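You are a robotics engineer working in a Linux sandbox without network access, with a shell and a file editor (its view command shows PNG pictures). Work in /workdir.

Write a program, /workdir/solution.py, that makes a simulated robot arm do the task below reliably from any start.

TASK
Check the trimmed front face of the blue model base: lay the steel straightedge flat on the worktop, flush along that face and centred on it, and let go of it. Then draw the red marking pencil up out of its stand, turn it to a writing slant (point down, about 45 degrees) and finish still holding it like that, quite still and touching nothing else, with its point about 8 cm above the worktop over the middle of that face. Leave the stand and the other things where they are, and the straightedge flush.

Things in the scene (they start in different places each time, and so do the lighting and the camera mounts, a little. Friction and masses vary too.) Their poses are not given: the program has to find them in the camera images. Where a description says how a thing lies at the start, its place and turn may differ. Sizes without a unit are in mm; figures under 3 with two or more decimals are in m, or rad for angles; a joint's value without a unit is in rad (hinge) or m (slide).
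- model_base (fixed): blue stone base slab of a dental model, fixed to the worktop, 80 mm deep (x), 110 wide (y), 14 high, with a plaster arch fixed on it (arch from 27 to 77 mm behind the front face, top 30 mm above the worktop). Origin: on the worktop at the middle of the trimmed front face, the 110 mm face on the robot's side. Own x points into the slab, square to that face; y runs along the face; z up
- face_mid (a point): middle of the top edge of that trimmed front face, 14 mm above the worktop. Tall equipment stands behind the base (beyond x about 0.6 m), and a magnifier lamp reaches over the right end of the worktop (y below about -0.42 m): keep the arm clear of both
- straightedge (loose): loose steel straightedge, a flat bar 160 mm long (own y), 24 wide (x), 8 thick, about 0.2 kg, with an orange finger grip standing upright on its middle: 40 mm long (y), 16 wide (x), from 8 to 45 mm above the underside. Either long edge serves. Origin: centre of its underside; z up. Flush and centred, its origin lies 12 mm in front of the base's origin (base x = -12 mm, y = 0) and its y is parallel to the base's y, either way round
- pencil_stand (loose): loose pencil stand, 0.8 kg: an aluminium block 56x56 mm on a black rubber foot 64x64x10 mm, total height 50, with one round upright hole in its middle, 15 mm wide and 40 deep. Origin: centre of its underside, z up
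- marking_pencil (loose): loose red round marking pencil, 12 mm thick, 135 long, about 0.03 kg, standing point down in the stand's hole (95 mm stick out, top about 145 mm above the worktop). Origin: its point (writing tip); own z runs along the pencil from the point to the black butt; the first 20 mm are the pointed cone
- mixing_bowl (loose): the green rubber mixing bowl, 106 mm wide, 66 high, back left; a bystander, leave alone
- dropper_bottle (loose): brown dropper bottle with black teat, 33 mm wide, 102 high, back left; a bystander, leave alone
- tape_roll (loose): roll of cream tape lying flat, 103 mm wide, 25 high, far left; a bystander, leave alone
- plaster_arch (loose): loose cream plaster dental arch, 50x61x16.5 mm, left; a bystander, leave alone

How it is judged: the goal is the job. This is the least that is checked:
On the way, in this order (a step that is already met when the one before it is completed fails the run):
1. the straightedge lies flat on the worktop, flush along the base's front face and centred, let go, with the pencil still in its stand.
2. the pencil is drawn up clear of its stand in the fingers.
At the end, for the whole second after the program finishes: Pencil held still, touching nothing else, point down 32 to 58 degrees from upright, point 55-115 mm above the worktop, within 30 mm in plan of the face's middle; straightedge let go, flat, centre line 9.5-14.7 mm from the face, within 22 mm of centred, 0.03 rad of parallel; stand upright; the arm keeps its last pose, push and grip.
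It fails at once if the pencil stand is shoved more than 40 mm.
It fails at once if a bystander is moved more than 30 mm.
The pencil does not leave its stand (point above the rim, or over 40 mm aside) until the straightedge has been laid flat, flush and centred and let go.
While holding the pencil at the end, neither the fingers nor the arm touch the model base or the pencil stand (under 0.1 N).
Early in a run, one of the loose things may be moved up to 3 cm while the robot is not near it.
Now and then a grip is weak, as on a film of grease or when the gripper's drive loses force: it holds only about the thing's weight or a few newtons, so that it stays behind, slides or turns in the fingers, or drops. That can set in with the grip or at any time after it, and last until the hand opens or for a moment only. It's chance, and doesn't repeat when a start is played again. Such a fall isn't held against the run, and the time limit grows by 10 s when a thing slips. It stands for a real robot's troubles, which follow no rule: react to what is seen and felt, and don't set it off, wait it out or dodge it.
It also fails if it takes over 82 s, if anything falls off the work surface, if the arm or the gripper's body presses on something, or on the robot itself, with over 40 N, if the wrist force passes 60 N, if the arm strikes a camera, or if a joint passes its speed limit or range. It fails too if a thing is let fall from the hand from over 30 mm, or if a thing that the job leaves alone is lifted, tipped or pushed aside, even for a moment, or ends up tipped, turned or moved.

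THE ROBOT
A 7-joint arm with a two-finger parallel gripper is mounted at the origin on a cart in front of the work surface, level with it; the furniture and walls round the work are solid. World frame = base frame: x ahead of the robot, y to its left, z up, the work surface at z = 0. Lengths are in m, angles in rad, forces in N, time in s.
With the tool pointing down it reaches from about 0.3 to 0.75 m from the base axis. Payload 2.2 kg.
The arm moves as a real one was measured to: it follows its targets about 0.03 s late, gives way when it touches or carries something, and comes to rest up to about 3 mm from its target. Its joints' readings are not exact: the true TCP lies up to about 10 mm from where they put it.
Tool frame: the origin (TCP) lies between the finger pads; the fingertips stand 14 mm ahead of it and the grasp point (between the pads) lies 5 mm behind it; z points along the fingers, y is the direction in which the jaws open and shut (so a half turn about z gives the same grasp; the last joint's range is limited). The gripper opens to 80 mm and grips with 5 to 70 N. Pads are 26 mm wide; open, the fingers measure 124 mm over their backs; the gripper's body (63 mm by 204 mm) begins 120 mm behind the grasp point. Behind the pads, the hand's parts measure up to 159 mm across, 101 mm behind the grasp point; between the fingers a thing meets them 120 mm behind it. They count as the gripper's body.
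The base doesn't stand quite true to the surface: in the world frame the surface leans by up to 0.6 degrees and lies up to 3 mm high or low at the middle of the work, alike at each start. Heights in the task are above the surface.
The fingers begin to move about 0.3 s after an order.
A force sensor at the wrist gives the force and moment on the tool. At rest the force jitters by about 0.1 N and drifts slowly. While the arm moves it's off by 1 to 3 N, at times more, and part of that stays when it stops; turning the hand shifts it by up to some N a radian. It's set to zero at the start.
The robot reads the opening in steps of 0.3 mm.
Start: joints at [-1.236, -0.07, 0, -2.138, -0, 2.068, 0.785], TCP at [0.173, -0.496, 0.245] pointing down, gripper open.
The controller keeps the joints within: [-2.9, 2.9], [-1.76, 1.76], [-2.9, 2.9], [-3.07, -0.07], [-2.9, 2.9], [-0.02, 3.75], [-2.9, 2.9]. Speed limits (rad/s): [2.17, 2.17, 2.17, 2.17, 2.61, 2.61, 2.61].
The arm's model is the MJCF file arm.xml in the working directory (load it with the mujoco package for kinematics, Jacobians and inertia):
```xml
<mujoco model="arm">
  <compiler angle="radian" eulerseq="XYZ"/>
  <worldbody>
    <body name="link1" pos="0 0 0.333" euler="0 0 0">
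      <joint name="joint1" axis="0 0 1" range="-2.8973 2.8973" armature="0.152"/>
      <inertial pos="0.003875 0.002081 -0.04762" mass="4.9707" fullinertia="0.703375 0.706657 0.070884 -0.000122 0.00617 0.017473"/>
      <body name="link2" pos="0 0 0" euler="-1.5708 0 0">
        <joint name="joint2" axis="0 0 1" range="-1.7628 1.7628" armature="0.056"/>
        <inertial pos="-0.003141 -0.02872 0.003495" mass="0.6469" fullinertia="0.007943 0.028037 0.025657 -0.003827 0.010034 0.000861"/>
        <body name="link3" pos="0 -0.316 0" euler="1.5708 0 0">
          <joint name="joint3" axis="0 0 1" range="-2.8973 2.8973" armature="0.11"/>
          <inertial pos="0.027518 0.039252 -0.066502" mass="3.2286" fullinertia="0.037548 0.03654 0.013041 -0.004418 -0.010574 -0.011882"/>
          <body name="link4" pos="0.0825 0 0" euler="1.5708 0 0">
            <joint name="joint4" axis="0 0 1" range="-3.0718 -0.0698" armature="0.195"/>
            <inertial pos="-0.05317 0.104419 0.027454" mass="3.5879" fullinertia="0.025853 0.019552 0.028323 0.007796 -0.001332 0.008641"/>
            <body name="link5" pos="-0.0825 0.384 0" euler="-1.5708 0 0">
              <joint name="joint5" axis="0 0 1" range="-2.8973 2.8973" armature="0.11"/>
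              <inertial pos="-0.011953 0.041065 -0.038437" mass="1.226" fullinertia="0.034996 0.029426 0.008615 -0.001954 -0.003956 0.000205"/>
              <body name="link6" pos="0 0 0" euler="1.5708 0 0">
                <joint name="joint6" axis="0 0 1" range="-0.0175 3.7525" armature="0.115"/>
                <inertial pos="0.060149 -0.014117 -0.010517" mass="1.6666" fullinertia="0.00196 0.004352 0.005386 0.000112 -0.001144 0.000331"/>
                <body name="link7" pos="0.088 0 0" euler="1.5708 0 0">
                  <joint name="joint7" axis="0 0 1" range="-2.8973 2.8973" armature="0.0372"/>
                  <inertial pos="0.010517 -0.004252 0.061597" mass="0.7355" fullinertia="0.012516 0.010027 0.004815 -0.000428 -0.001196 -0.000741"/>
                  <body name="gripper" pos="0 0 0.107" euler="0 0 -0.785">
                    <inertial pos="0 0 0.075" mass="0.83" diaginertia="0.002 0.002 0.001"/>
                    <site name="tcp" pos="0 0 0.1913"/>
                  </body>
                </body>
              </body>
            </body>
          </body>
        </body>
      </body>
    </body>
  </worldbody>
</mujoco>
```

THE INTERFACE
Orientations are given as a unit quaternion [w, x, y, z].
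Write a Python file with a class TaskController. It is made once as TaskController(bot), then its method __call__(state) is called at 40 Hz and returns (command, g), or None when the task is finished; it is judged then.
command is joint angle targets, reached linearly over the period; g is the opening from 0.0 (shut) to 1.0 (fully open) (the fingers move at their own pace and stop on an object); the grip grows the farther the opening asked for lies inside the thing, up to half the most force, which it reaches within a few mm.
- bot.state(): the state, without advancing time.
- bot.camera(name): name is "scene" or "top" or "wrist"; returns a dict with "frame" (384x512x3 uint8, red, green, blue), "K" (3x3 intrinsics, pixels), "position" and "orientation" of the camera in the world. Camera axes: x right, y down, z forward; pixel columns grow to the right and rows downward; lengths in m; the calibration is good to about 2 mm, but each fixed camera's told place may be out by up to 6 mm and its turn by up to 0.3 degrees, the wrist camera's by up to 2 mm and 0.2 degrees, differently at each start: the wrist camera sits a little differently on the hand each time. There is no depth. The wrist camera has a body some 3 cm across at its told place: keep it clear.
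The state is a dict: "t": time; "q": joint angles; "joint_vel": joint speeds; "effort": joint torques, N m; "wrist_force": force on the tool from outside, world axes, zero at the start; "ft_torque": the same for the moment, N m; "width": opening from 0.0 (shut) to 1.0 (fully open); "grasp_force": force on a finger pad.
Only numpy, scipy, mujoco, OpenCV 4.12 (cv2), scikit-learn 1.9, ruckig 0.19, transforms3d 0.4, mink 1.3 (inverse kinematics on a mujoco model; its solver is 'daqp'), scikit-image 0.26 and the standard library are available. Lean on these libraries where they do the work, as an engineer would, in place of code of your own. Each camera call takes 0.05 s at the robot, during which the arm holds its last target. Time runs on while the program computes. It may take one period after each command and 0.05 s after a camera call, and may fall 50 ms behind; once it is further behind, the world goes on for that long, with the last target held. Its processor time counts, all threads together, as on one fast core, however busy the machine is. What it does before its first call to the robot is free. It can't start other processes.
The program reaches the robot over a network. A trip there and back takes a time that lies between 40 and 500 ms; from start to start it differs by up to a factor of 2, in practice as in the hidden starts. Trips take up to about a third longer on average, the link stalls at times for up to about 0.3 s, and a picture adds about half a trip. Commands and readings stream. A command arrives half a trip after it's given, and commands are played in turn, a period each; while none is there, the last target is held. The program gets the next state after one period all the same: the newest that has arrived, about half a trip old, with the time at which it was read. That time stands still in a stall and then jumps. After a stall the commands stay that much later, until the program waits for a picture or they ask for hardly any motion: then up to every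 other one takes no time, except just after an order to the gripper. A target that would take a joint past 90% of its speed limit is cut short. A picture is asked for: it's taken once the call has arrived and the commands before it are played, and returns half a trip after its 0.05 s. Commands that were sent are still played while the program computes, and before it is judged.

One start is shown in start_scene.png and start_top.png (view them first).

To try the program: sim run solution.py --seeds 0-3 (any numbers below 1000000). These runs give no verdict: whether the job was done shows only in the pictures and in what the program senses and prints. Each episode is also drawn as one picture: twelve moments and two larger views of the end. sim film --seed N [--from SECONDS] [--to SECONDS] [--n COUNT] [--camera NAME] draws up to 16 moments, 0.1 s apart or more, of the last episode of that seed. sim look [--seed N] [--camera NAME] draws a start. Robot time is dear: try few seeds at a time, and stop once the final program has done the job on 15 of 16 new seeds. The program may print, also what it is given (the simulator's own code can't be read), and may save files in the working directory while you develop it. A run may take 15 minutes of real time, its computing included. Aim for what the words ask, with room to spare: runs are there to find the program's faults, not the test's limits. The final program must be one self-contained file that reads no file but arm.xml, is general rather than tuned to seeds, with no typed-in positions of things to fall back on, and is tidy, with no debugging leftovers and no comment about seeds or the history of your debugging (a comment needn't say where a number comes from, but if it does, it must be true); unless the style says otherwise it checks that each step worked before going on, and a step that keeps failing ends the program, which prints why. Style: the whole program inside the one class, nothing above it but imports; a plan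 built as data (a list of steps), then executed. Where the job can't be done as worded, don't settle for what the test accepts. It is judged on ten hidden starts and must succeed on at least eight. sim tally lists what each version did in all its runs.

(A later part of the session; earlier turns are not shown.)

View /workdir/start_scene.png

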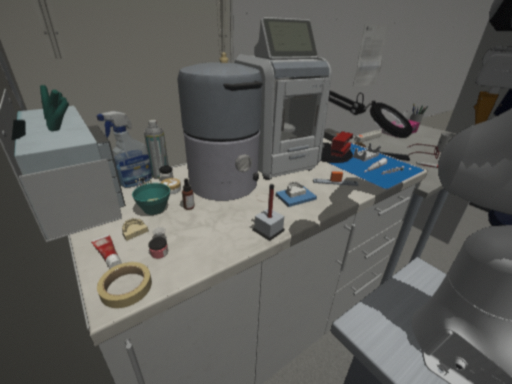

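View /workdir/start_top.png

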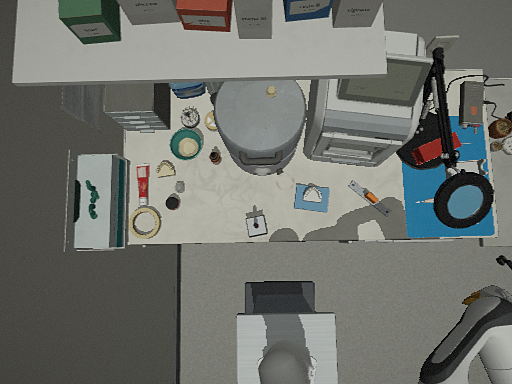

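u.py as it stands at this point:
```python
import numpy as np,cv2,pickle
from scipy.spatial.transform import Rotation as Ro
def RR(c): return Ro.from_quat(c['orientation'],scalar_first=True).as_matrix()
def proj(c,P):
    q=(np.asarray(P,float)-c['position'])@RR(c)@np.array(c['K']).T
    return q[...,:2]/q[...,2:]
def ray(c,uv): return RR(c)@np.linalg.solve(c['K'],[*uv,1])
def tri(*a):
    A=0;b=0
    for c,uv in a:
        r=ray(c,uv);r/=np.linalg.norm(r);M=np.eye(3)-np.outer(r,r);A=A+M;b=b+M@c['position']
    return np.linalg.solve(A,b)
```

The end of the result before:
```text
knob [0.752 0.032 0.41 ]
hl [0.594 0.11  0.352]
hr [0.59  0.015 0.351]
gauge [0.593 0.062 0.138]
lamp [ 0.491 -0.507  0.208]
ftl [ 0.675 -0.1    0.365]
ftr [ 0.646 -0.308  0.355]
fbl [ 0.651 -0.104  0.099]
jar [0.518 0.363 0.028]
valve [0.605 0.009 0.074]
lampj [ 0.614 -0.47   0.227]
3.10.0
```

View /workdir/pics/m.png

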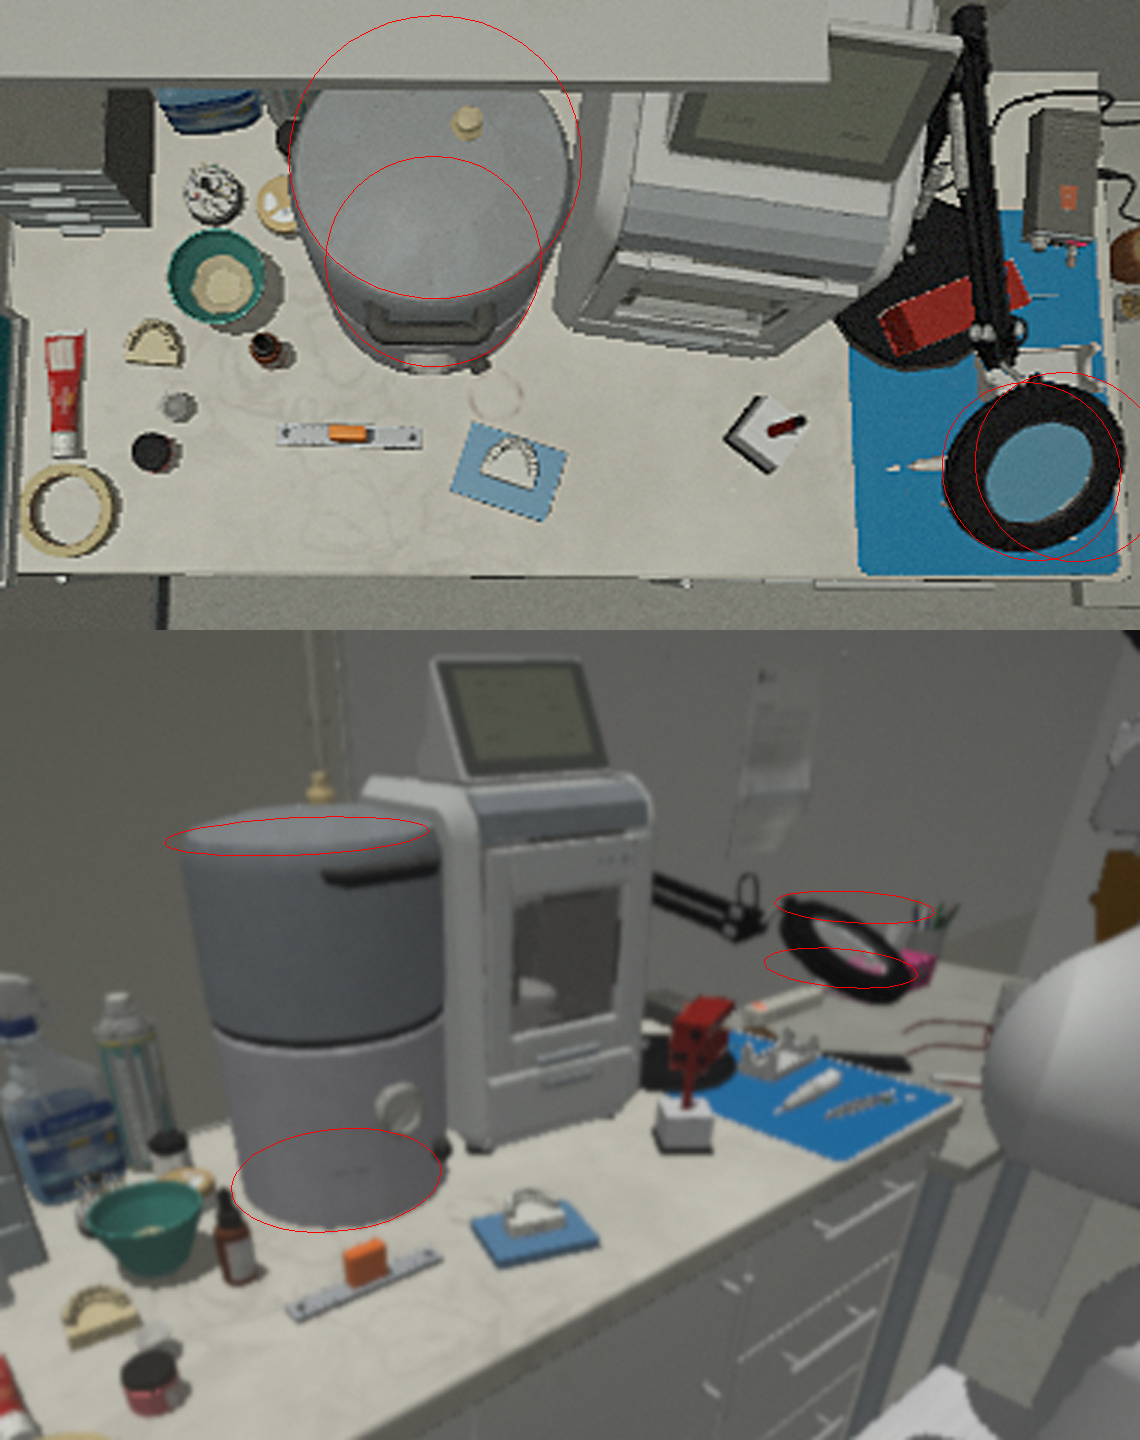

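```bash
cd /workdir; cat > t1.py <<'E'
import cv2,numpy as np
from skimage import measure
ids=list(range(1,9))+list(range(11,43))
tiles=[]
for s,i in enumerate(ids):
    im=cv2.imread(f'pics/look_{i}.png')[125:255,150:420]
    f=im.astype(np.float32); b,g,r=f[...,0],f[...,1],f[...,2]
    red=(r-np.maximum(g,b))/(r+12)
    m=(red>0.3)&(abs(g-b)<0.2*r)
    L=measure.label(m); row=[];txt=''
    for p in sorted(measure.regionprops(L),key=lambda p:-p.area):
        y,x=map(int,p.centroid)
        if p.area<3 or x<12 or x>257 or y<12 or y>118: continue
        txt+=f' | {p.area:.0f} {f[L==p.label].mean(0)[::-1].round()}'
        row.append(cv2.resize(im[y-12:y+12,x-12:x+12],(120,120),interpolation=cv2.INTER_NEAREST))
    row=(row+[np.zeros((120,120,3),np.uint8)]*3)[:3]
    tiles.append(np.hstack(row)); print(s,txt)
cv2.imwrite('pics/m.png',np.vstack([np.hstack(tiles[i:i+4]) for i in range(0,40,4)]))
E
python t1.py
```

View /workdir/pics/m.png

```text
0  | 30 [64. 11.  9.] | 4 [85. 47. 32.]
1  | 27 [42.  5.  4.] | 8 [70. 40. 30.] | 3 [74. 41. 28.] | 3 [85. 47. 47.]
2  | 24 [74. 14. 11.] | 8 [68. 37. 27.] | 5 [51. 23. 22.] | 3 [47. 26. 20.] | 3 [91. 52. 38.]
3  | 27 [49.  9.  7.] | 4 [98. 59. 43.] | 3 [70. 41. 31.] | 3 [87. 50. 37.]
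4  | 21 [48.  4.  2.] | 8 [75. 44. 44.] | 7 [96. 60. 44.] | 5 [82. 49. 35.] | 3 [117.  71.  50.]
5  | 21 [41.  5.  5.] | 7 [93. 54. 40.] | 6 [87. 49. 35.] | 5 [80. 43. 28.] | 3 [53. 30. 28.]
6 
7  | 25 [35.  2.  2.] | 4 [88. 52. 38.] | 4 [68. 38. 28.]
8  | 19 [82. 45. 32.] | 15 [48.  7.  5.] | 7 [58. 32. 31.]
9  | 11 [39.  3.  3.] | 10 [65. 35. 27.] | 9 [64. 34. 35.]
10  | 27 [53. 12. 10.]
11  | 8 [39.  6.  5.] | 7 [56. 30. 23.] | 4 [58. 29. 19.]
12  | 29 [41.  6.  5.] | 6 [88. 53. 39.] | 5 [85. 53. 39.] | 3 [81. 46. 47.]
13  | 24 [65. 37. 34.]
14  | 22 [64. 15. 13.] | 21 [91. 52. 38.] | 6 [87. 49. 49.]
15  | 3 [113.  69.  52.]
16  | 23 [33.  2.  2.] | 8 [79. 45. 33.] | 5 [53. 28. 29.] | 3 [55. 26. 16.]
17  | 3 [102.  63.  45.]
18  | 21 [47. 11. 10.] | 6 [84. 44. 30.] | 3 [53. 29. 19.] | 3 [62. 35. 35.]
19  | 3 [90. 58. 44.]
20  | 19 [90. 21. 18.] | 3 [96. 57. 40.] | 3 [92. 56. 56.]
21 
22  | 17 [78. 42. 30.] | 16 [49.  9.  9.] | 3 [77. 38. 25.] | 3 [58. 32. 32.]
23  | 31 [85. 14. 11.] | 8 [63. 33. 23.] | 7 [71. 41. 39.] | 3 [61. 33. 22.]
24  | 30 [42. 10.  9.] | 20 [72. 40. 29.]
25  | 4 [87. 50. 46.]
26  | 12 [101.  64.  48.] | 5 [61. 31. 28.]
27  | 27 [37.  4.  3.] | 6 [70. 37. 26.] | 4 [52. 27. 20.]
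28  | 28 [37.  5.  4.] | 9 [58. 30. 20.] | 4 [81. 47. 34.]
29  | 32 [56. 12. 11.] | 14 [79. 46. 32.] | 5 [62. 32. 32.] | 3 [78. 40. 26.] | 3 [40. 20. 21.]
30  | 17 [65. 35. 31.] | 3 [102.  66.  52.]
31  | 28 [40.  7.  6.] | 16 [60. 31. 22.] | 3 [80. 47. 46.]
32  | 7 [32.  3.  3.] | 5 [83. 52. 38.] | 5 [93. 57. 41.]
33  | 28 [45.  9.  8.] | 18 [78. 45. 33.]
34 
35 
36  | 3 [73. 46. 42.]
37  | 28 [39.  3.  3.] | 10 [49. 24. 17.] | 6 [47. 24. 24.] | 5 [68. 35. 23.] | 3 [72. 40. 29.]
38  | 5 [99. 63. 49.] | 4 [79. 46. 33.] | 3 [100.  58.  42.]
39  | 20 [82. 44. 31.] | 14 [59. 11. 10.] | 3 [57. 27. 30.] | 3 [86. 52. 51.]
```

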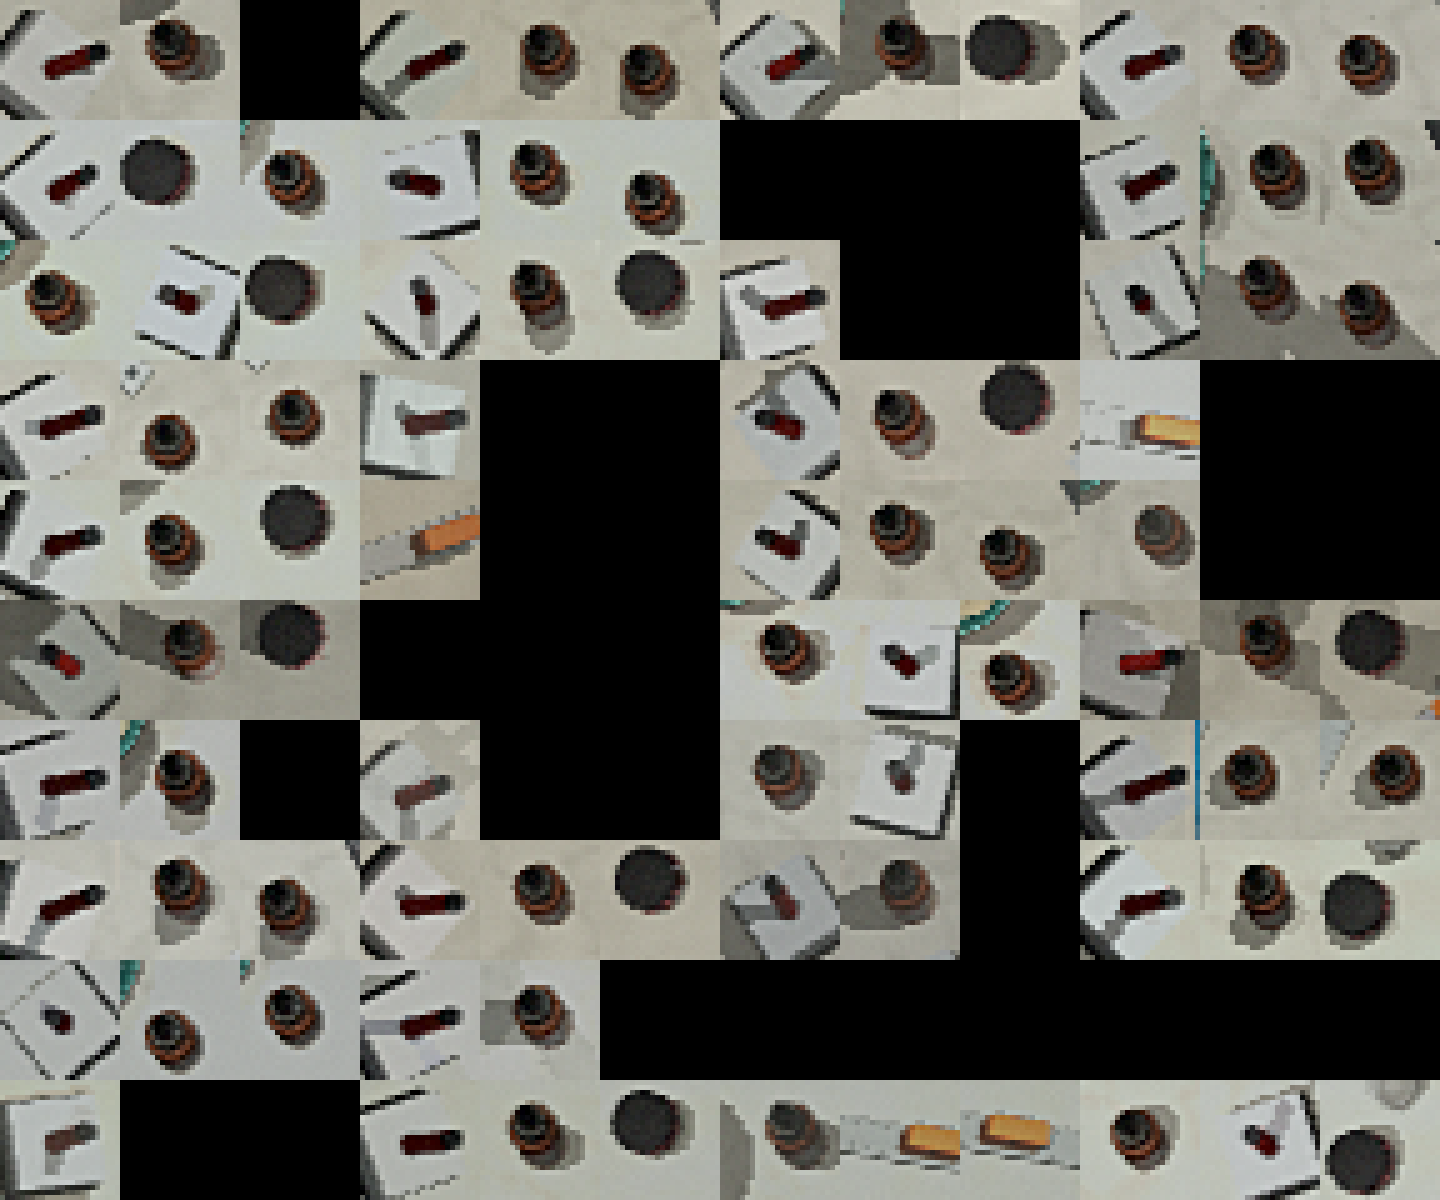

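```bash
cd /workdir; cat > p1.py <<'E'
import numpy as np, pickle, mujoco, mink, cv2, time
from scipy.spatial.transform import Rotation as Ro
from ruckig import Ruckig, InputParameter, Trajectory
from skimage import measure
np.set_printoptions(precision=4,suppress=True,linewidth=160)
class TaskController:
    def __init__(s,bot):
        s.bot=bot
        s.m=mujoco.MjModel.from_xml_path('arm.xml'); s.c=mink.Configuration(s.m)
        s.ft=mink.FrameTask('tcp','site',1.,.3); s.lim=[mink.ConfigurationLimit(s.m,min_distance_from_limits=.06)]
        s.g=1.;s.gen=s.run();s.pics=[];s.log=[];s.tag=''
    def __call__(s,st):
        s.st=st
        r=next(s.gen,None)
        s.log.append((s.tag,st,s.q.copy()))
        if r is None: pickle.dump((s.pics,s.log),open('d/p1_%s.pkl'%s.id,'wb'))
        return r
    def fk(s,q):
        s.c.update(q);T=s.c.get_transform_frame_to_world('tcp','site').as_matrix();return T[:3,3],T[:3,:3]
    def ik(s,p,R,q):
        s.c.update(q);T=np.eye(4);T[:3,:3]=R;T[:3,3]=p;s.ft.set_target(mink.SE3.from_matrix(T))
        for i in range(40):
            s.c.integrate_inplace(mink.solve_ik(s.c,[s.ft],1.,'daqp',1e-4,limits=s.lim),1.)
            if np.linalg.norm(s.ft.compute_error(s.c))<1e-5:break
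        return s.c.q.copy()
    def R(s,y): return Ro.from_euler('xz',[np.pi,y]).as_matrix()
    def go(s,p,yaw,v=1.2,n=12):
        q=s.q.copy();a=np.arctan2(p[1],p[0]);q[0]=a;q[6]=a-yaw+.785
        q=s.ik(p,s.R(yaw),q)
        i=InputParameter(7);i.current_position=s.q;i.target_position=q;i.max_velocity=[v]*6+[1.6*v];i.max_acceleration=[3]*7;i.max_jerk=[15]*7
        t=Trajectory(7);Ruckig(7).calculate(i,t)
        for u in np.arange(.025,t.duration+.025*n,.025):
            s.q=np.array(t.at_time(min(u,t.duration))[0]);yield s.q,s.g
    def wait(s,t):
        for _ in range(int(t*40)): yield s.q,s.g
    def pic(s,n,tag):
        c=s.bot.camera(n);st=s.bot.state();c['Rc']=Ro.from_quat(c['orientation'],scalar_first=True).as_matrix()
        p,R=s.fk(st['q']);c['tcp']=p,R;s.pics.append((tag,c))
        if n=='wrist':print(tag,'t%.2f'%st['t'],'cam',R.T@(c['position']-p),'err',(p-s.fk(s.q)[0])*1e3,'F',st['wrist_force'],st['width'],st['grasp_force'])
        return c
    def blob(s,c,m,z):
        L=measure.label(m);p=max(measure.regionprops(L),key=lambda p:p.area)
        uv=np.c_[p.coords[:,::-1],np.ones(len(p.coords))];r=uv@np.linalg.inv(c['K']).T@c['Rc'].T
        P=(c['position']+r*((z-c['position'][2])/r[:,2:]))[:,:2]
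        (x,y),(w,h),a=cv2.minAreaRect(P.astype(np.float32)*1000);a=np.radians(a+(90 if w>h else 0))
        return np.array([x,y])/1e3,(a+np.pi/2)%np.pi-np.pi/2
    def run(s):
        s.q=s.st['q'].copy()
        c=s.pic('top','top');s.pic('scene','scene');s.id=int(c['frame'].sum()%10000);print('id',s.id)
        h=cv2.cvtColor(c['frame'],cv2.COLOR_RGB2HSV);roi=np.zeros((384,512),bool);roi[160:240,185:385]=1
        b,by=s.blob(c,roi&(h[...,0]>88)&(h[...,0]<112)&(h[...,1]>40),.014)
        e,ey=s.blob(c,roi&(h[...,0]>8)&(h[...,0]<20)&(h[...,1]>110)&(h[...,2]>120),.04)
        f=c['frame'].astype(int);pe,_=s.blob(c,roi&(f[...,0]-f[...,1]>12)&(abs(f[...,1]-f[...,2])<8)&(f[...,0]<110),.085)
        print(b,by,e,ey,pe)
        yield from s.go([.42,pe[1],.22],2.6+min(0,pe[1])*0);s.pic('wrist','pen_far')
        yield from s.go([*pe,.2],2.6);s.pic('wrist','pen')
        yield from s.go([b[0]-.05,b[1],.2],2.9);s.pic('wrist','base_hi')
        yield from s.go([b[0]-.05,b[1],.12],2.9);s.pic('wrist','base')
        y=ey+np.pi if ey<.3 else ey
        yield from s.go([*e,.15],y);c=s.pic('wrist','edge')
        h=cv2.cvtColor(c['frame'],cv2.COLOR_RGB2HSV);roi=np.zeros((384,512),bool);roi[100:215,180:360]=1
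        e2,ey2=s.blob(c,roi&(h[...,0]>5)&(h[...,0]<19)&(h[...,1]>110),.03);print(e2,ey2)
        y+=(ey2-ey+np.pi/2)%np.pi-np.pi/2;e=e2
        yield from s.go([*e,.08],y,.6);s.pic('wrist','edge_lo')
        yield from s.go([*e,.033],y,.4);s.pic('wrist','edge_at')
        s.tag='close';s.g=0.3;yield from s.wait(1.5);s.pic('wrist','closed')
        s.tag='lift';yield from s.go([*e,.06],y,.4);s.pic('wrist','lifted')
        yield from s.go([*e,.04],y,.4)
        s.tag='down'
        f0=s.st['wrist_force'][2]
        for z in np.arange(.04,.022,-.0002):
            s.q=s.ik([*e,z],s.R(y),s.q);yield s.q,s.g
            if s.st['wrist_force'][2]-f0>8:break
        yield from s.wait(.8);s.pic('wrist','down')
        s.tag='open';s.g=1;yield from s.wait(1.2)
        s.tag='';yield from s.go([*e,.15],y);s.pic('wrist','after')
E
sim run p1.py --seeds 0; sim run p1.py --seeds 21
```

```text
seed 0: ran (21.77 s)
  peaks (forces smoothed over 0.04 s; joint_speed as a share of its limit): {'wrist_N': 11.11, 'joint_speed': 0.74}
  printed:
    id 5434
    [ 0.4991 -0.0231] -0.32113355162167867 [0.5385 0.1521] 0.0026707734655779802 [ 0.5408 -0.304 ]
    pen_far t3.44 cam [ 0.08   -0.0136 -0.1698] err [-0.4714 -0.6967 -0.1094] F [ 0.1164 -0.7747  0.0045] 1.0013043478260868 0.0
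    pen t4.88 cam [ 0.0799 -0.0135 -0.1698] err [ 0.5225 -0.7416 -0.4153] F [-0.055  -0.8343 -0.1768] 1.0013043478260868 0.0
    base_hi t6.53 cam [ 0.0799 -0.0135 -0.1698] err [ 0.2187 -0.5601 -0.5321] F [ 0.193  -0.7049 -0.1757] 1.0013043478260868 0.0
    base t7.82 cam [ 0.0799 -0.0135 -0.1698] err [ 0.855  -0.6135 -0.453 ] F [ 0.3378 -0.3165 -0.2219] 1.0013043478260868 0.0
    edge t9.30 cam [ 0.0799 -0.0135 -0.1698] err [ 0.8563 -0.0642 -0.3476] F [ 0.1768 -0.7576  0.0241] 1.0013043478260868 0.0
    [0.5434 0.129 ] -0.040521194408046135
    edge_lo t10.54 cam [ 0.0799 -0.0135 -0.1698] err [ 0.9803 -0.1798 -0.4492] F [ 0.2684 -0.4259 -0.0317] 1.0013043478260868 0.0
    edge_at t11.68 cam [ 0.0799 -0.0135 -0.1698] err [ 0.8029 -0.222  -0.4935] F [ 0.1929 -0.7218 -0.136 ] 1.0013043478260868 0.0
    closed t13.42 cam [ 0.0799 -0.0135 -0.1697] err [ 0.8113 -0.2137 -0.4751] F [ 0.3414 -0.2828 -0.1819] 0.468695652173913 34.9999563395977
    lifted t14.41 cam [ 0.08   -0.0135 -0.1697] err [ 0.1785 -0.3671 -1.5282] F [ 0.0492 -0.6055 -1.3859] 0.468695652173913 34.99928265810013
    down t17.83 cam [ 0.0799 -0.0135 -0.1698] err [ 0.0656 -0.3851  5.1085] F [-2.7984 -1.384  10.6925] 0.468695652173913 35.00479459762573
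    after t20.43 cam [ 0.08   -0.0135 -0.1697] err [ 0.7585 -0.227  -0.9309] F [ 0.2726 -0.7456 -0.2613] 1.0013043478260868 0.0
seed 0 drawn, picture: /workdir/pics/film_2_0.png
1 run
seed 21: ran (20.82 s)
  peaks (forces smoothed over 0.04 s; joint_speed as a share of its limit): {'wrist_N': 8.97, 'joint_speed': 0.8}
  printed:
    id 6367
    [ 0.521  -0.0446] -0.2687871230253531 [ 0.4702 -0.1584] 0.904811576936484 [0.4544 0.1327]
    pen_far t2.77 cam [ 0.0799 -0.0135 -0.1698] err [ 0.4313 -1.1196 -0.3955] F [-0.0488  0.0846  0.0485] 1.0013043478260868 0.0
    pen t3.88 cam [ 0.0799 -0.0135 -0.1698] err [ 0.7753 -0.7845 -0.6111] F [-0.1493  0.0401 -0.0957] 1.0013043478260868 0.0
    base_hi t5.50 cam [ 0.0799 -0.0135 -0.1698] err [ 0.7966 -0.3513 -0.6082] F [-0.0678 -0.0475  0.0704] 1.0013043478260868 0.0
    base t6.72 cam [ 0.0799 -0.0135 -0.1698] err [ 0.8202 -0.2099 -0.3719] F [ 0.0659 -0.2412 -0.1601] 1.0013043478260868 0.0
    edge t8.94 cam [ 0.0799 -0.0135 -0.1698] err [-0.1311  0.2765 -0.4395] F [-0.0588 -0.1967 -0.0495] 1.0013043478260868 0.0
    [ 0.4844 -0.1907] 0.9038277386507816
    edge_lo t10.13 cam [ 0.0799 -0.0135 -0.1698] err [ 0.2949 -0.3356 -0.6051] F [-0.1985  0.0389 -0.1018] 1.0013043478260868 0.0
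    edge_at t11.21 cam [ 0.0799 -0.0135 -0.1698] err [-0.2836 -0.134  -0.0792] F [-0.112   0.1143  0.1407] 1.0013043478260868 0.0
    closed t12.88 cam [ 0.0799 -0.0135 -0.1698] err [-0.2574 -0.1617 -0.116 ] F [-0.0787 -0.229   0.7792] 0.468695652173913 35.00137075781822
    lifted t13.84 cam [ 0.0799 -0.0135 -0.1698] err [-0.5685 -0.03   -1.9424] F [ 0.1133  0.0837 -2.0621] 0.468695652173913 34.99423831701279
    down t16.97 cam [ 0.0799 -0.0135 -0.1698] err [-0.7831  0.0464  3.7453] F [-2.1156  1.0495  8.7345] 0.468695652173913 35.007107108831406
    after t19.49 cam [ 0.0799 -0.0135 -0.1698] err [-0.0036 -0.1906 -1.0322] F [ 0.201  -0.0535  0.265 ] 1.0013043478260868 0.0
seed 21 drawn, picture: /workdir/pics/film_3_21.png
1 run
```

```bash
cd /workdir; python -c "
from u import *
ims=[]
for i in (5434,6367):
    P,L=pickle.load(open(f'd/p1_{i}.pkl','rb'))
    r=[cv2.putText(c['frame'][...,::-1].copy(),t,(5,20),0,.7,(0,0,255),2) for t,c in P if t not in('top','scene','down','edge_at')]
    ims+=r
cv2.imwrite('pics/m.png',np.vstack([np.hstack(ims[i:i+4]) for i in range(0,16,4)]))
"
```

View /workdir/pics/m.png

View /workdir/pics/film_2_0.png

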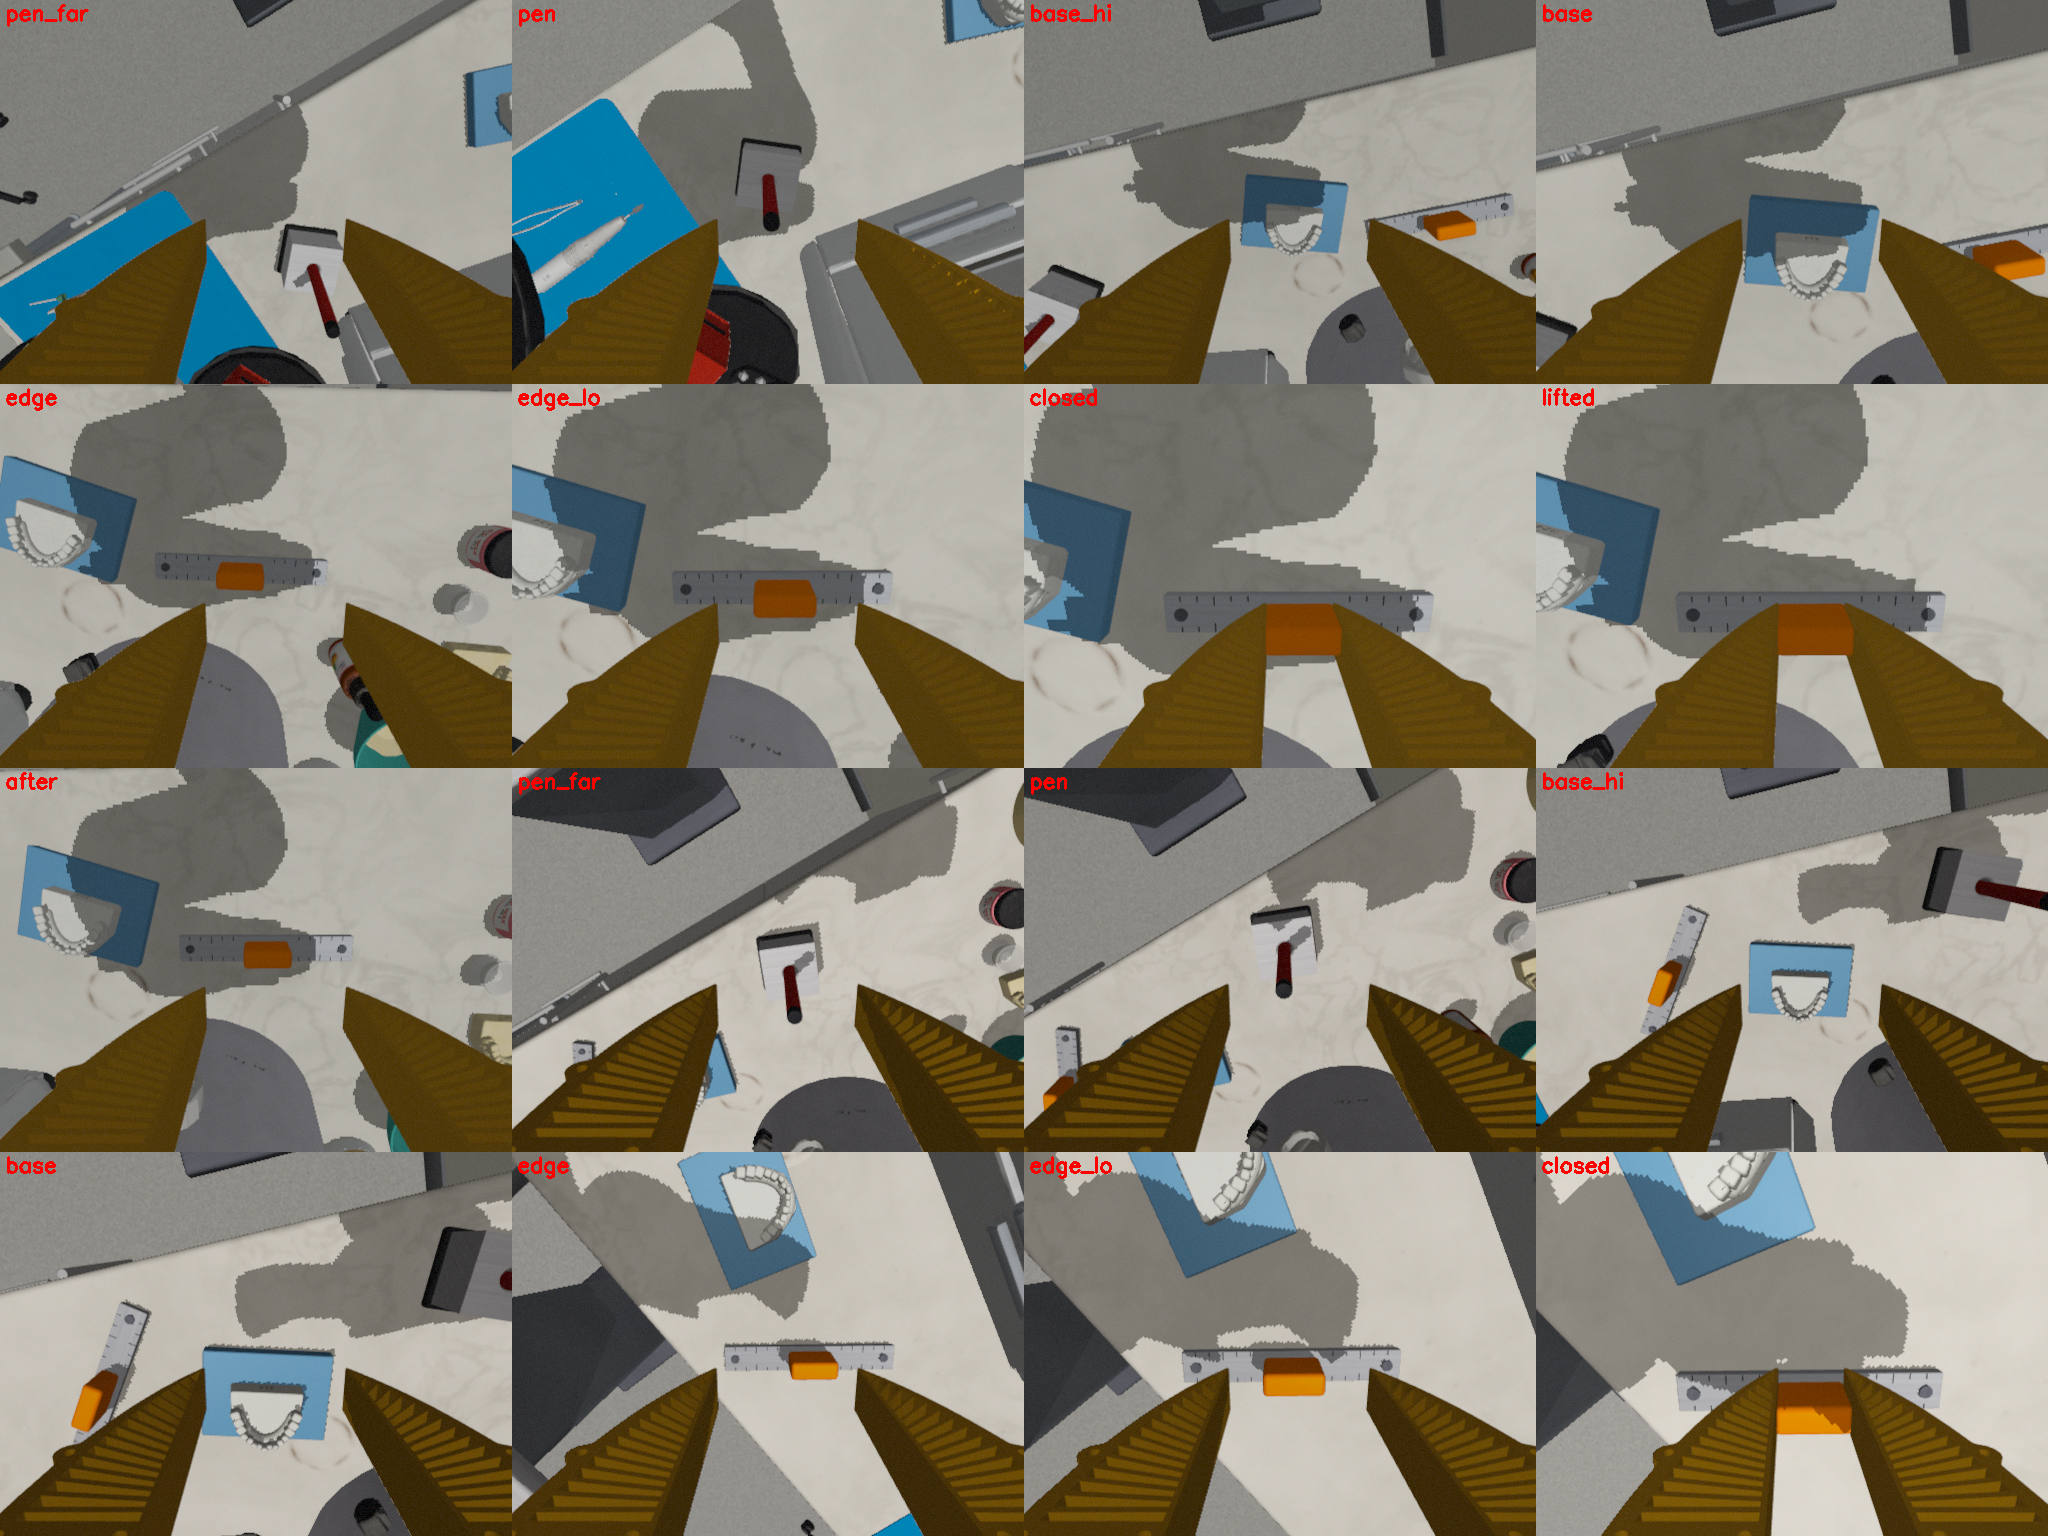

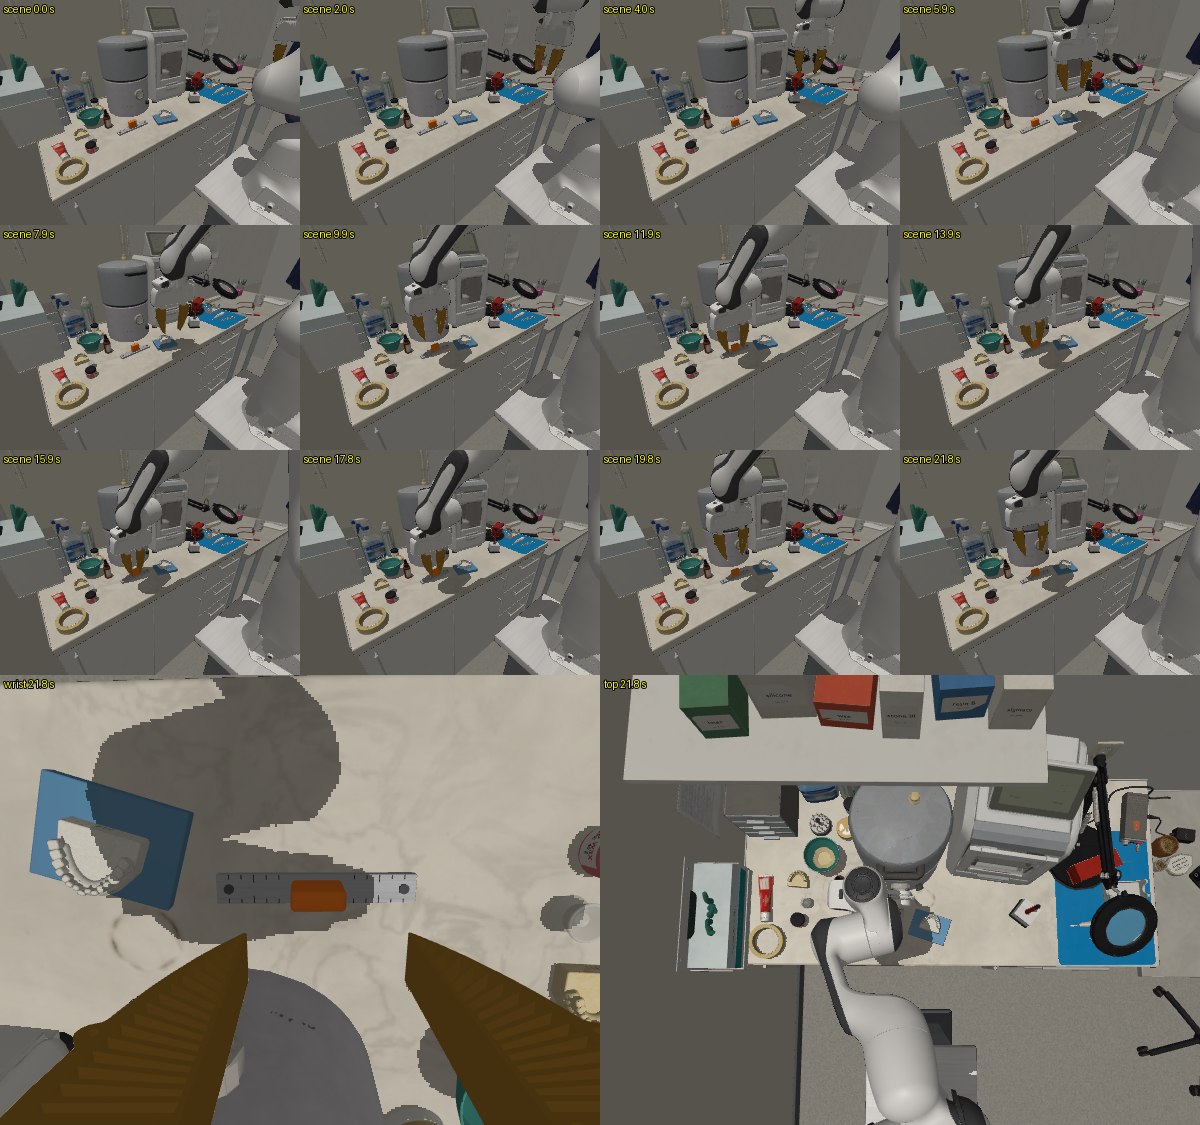

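```bash
cd /workdir; cat > t2.py <<'E'
from u import *
np.set_printoptions(precision=3,suppress=True,linewidth=170)
out=[]
for i in (5434,6367):
    P,L=pickle.load(open(f'd/p1_{i}.pkl','rb'));P=dict(P)
    cr=lambda t,x,y,w,h,k:cv2.resize(P[t]['frame'][y:y+h,x:x+w,::-1],None,fx=k,fy=k,interpolation=cv2.INTER_NEAREST)
    out.append(np.hstack([cr('edge_lo',140,170,260,90,4),cr('pen',215,140,90,90,4),cr('base',195,180,150,120,3)]))
    for tag in('close','down','open'):
        l=[(s['t'],s['width']*80,s['grasp_force'],*s['wrist_force']) for t,s,q in L if t==tag]
        print(tag);print(np.array(l)[::6])
cv2.imwrite('pics/m.png',np.vstack(out))
E
python t2.py
```

View /workdir/pics/m.png

```text
close
[[11.442 80.104  0.     0.247 -0.88  -0.107]
 [11.825 80.104  0.     0.362 -0.507 -0.026]
 [11.975 80.104  0.     0.385 -0.693 -0.204]
 [12.117 79.423  0.     0.448 -0.499 -0.189]
 [12.275 66.129  0.     0.402 -0.61  -0.199]
 [12.408 52.835  0.     0.223 -0.46  -0.174]
 [12.567 37.496 35.582  0.377 -0.144 -0.351]
 [12.725 37.496 35.     0.333 -0.166 -0.14 ]
 [12.875 37.496 35.     0.33  -0.169 -0.154]
 [13.025 37.496 35.     0.371 -0.395 -0.215]]
down
[[15.158 37.496 34.999 -0.126 -0.372 -0.878]
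 [15.308 37.496 34.999 -0.    -0.719 -1.509]
 [15.458 37.496 34.999  0.377 -0.49  -1.054]
 [15.617 37.496 34.999  0.799 -0.853 -1.207]
 [15.767 37.496 34.999  0.617 -0.641 -1.348]
 [15.917 37.496 34.999  0.429 -0.438 -1.632]
 [16.067 37.496 34.999  0.503 -0.691 -1.423]
 [16.208 37.496 34.999  0.264 -0.789 -1.566]
 [16.358 37.496 35.002 -0.395 -0.686  1.507]
 [16.492 37.496 35.002 -1.062 -1.026  3.528]
 [16.658 37.496 35.003 -1.622 -1.118  5.566]
 [16.817 37.496 35.004 -1.706 -1.035  7.436]
 [16.967 37.496 35.005 -2.719 -1.522 10.624]
 [17.092 37.496 35.005 -2.696 -1.475 10.925]
 [17.267 37.496 35.005 -2.677 -1.368 10.711]
 [17.417 37.496 35.005 -2.736 -1.477 10.688]
 [17.567 37.496 35.005 -2.726 -1.388 10.605]]
open
[[17.6   37.496 35.005 -2.718 -1.568 10.72 ]
 [17.967 37.496 35.005 -2.785 -1.521 10.76 ]
 [18.133 37.496 35.005 -2.736 -1.409 10.926]
 [18.292 38.518 13.001 -0.837 -1.183  8.603]
 [18.375 44.654  0.     0.672 -0.252  1.336]
 [18.592 65.447  0.     0.011 -0.528  0.28 ]
 [18.725 77.718  0.     0.182 -0.414  0.146]
 [18.892 79.763  0.     0.344 -0.605  0.047]]
close
[[11.042 80.104  0.    -0.039  0.001  0.195]
 [11.358 80.104  0.    -0.026  0.058  0.182]
 [11.5   80.104  0.    -0.06   0.144  0.156]
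 [11.658 76.014  0.    -0.081  0.093  0.165]
 [11.808 62.038  0.     0.164  0.146  0.192]
 [11.958 47.04   0.    -0.17   0.153  0.197]
 [12.108 37.496 35.001 -0.021 -0.115  0.789]
 [12.258 37.496 35.001 -0.195 -0.242  0.825]
 [12.408 37.496 35.001 -0.033 -0.137  0.666]
 [12.558 37.496 35.001 -0.096 -0.04   0.8  ]]
down
[[14.592 37.496 34.994  0.065  0.211 -1.318]
 [14.742 37.496 34.994  0.075  0.065 -1.907]
 [14.892 37.496 34.994 -0.326  0.494 -1.631]
 [15.033 37.496 34.994 -0.139  0.06  -1.768]
 [15.192 37.496 34.994 -0.419  0.102 -2.044]
 [15.342 37.496 34.994  0.062 -0.042 -2.246]
 [15.492 37.496 34.994  0.05  -0.083 -1.787]
 [15.642 37.496 34.998 -0.456  0.207  1.055]
 [15.783 37.496 35.    -0.928  0.629  3.629]
 [15.942 37.496 35.004 -1.498  0.66   6.297]
 [16.092 37.496 35.007 -2.033  1.077  8.764]
 [16.242 37.496 35.007 -1.975  1.029  8.813]
 [16.392 37.496 35.007 -2.02   0.993  8.734]
 [16.542 37.496 35.007 -2.134  1.007  8.725]
 [16.683 37.496 35.007 -2.167  1.051  8.706]]
open
[[16.792 37.496 35.007 -2.05   1.22   8.768]
 [17.117 37.496 35.007 -2.141  1.092  8.82 ]
 [17.267 37.496 35.007 -2.144  1.042  8.781]
 [17.408 40.563  0.     0.222 -0.151  1.157]
 [17.558 54.198  0.     0.405 -0.157 -0.646]
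 [17.717 69.878  0.     0.413  0.118  0.279]
 [17.867 79.423  0.     0.069  0.1    0.111]
 [18.008 80.104  0.     0.261  0.023 -0.003]]
```

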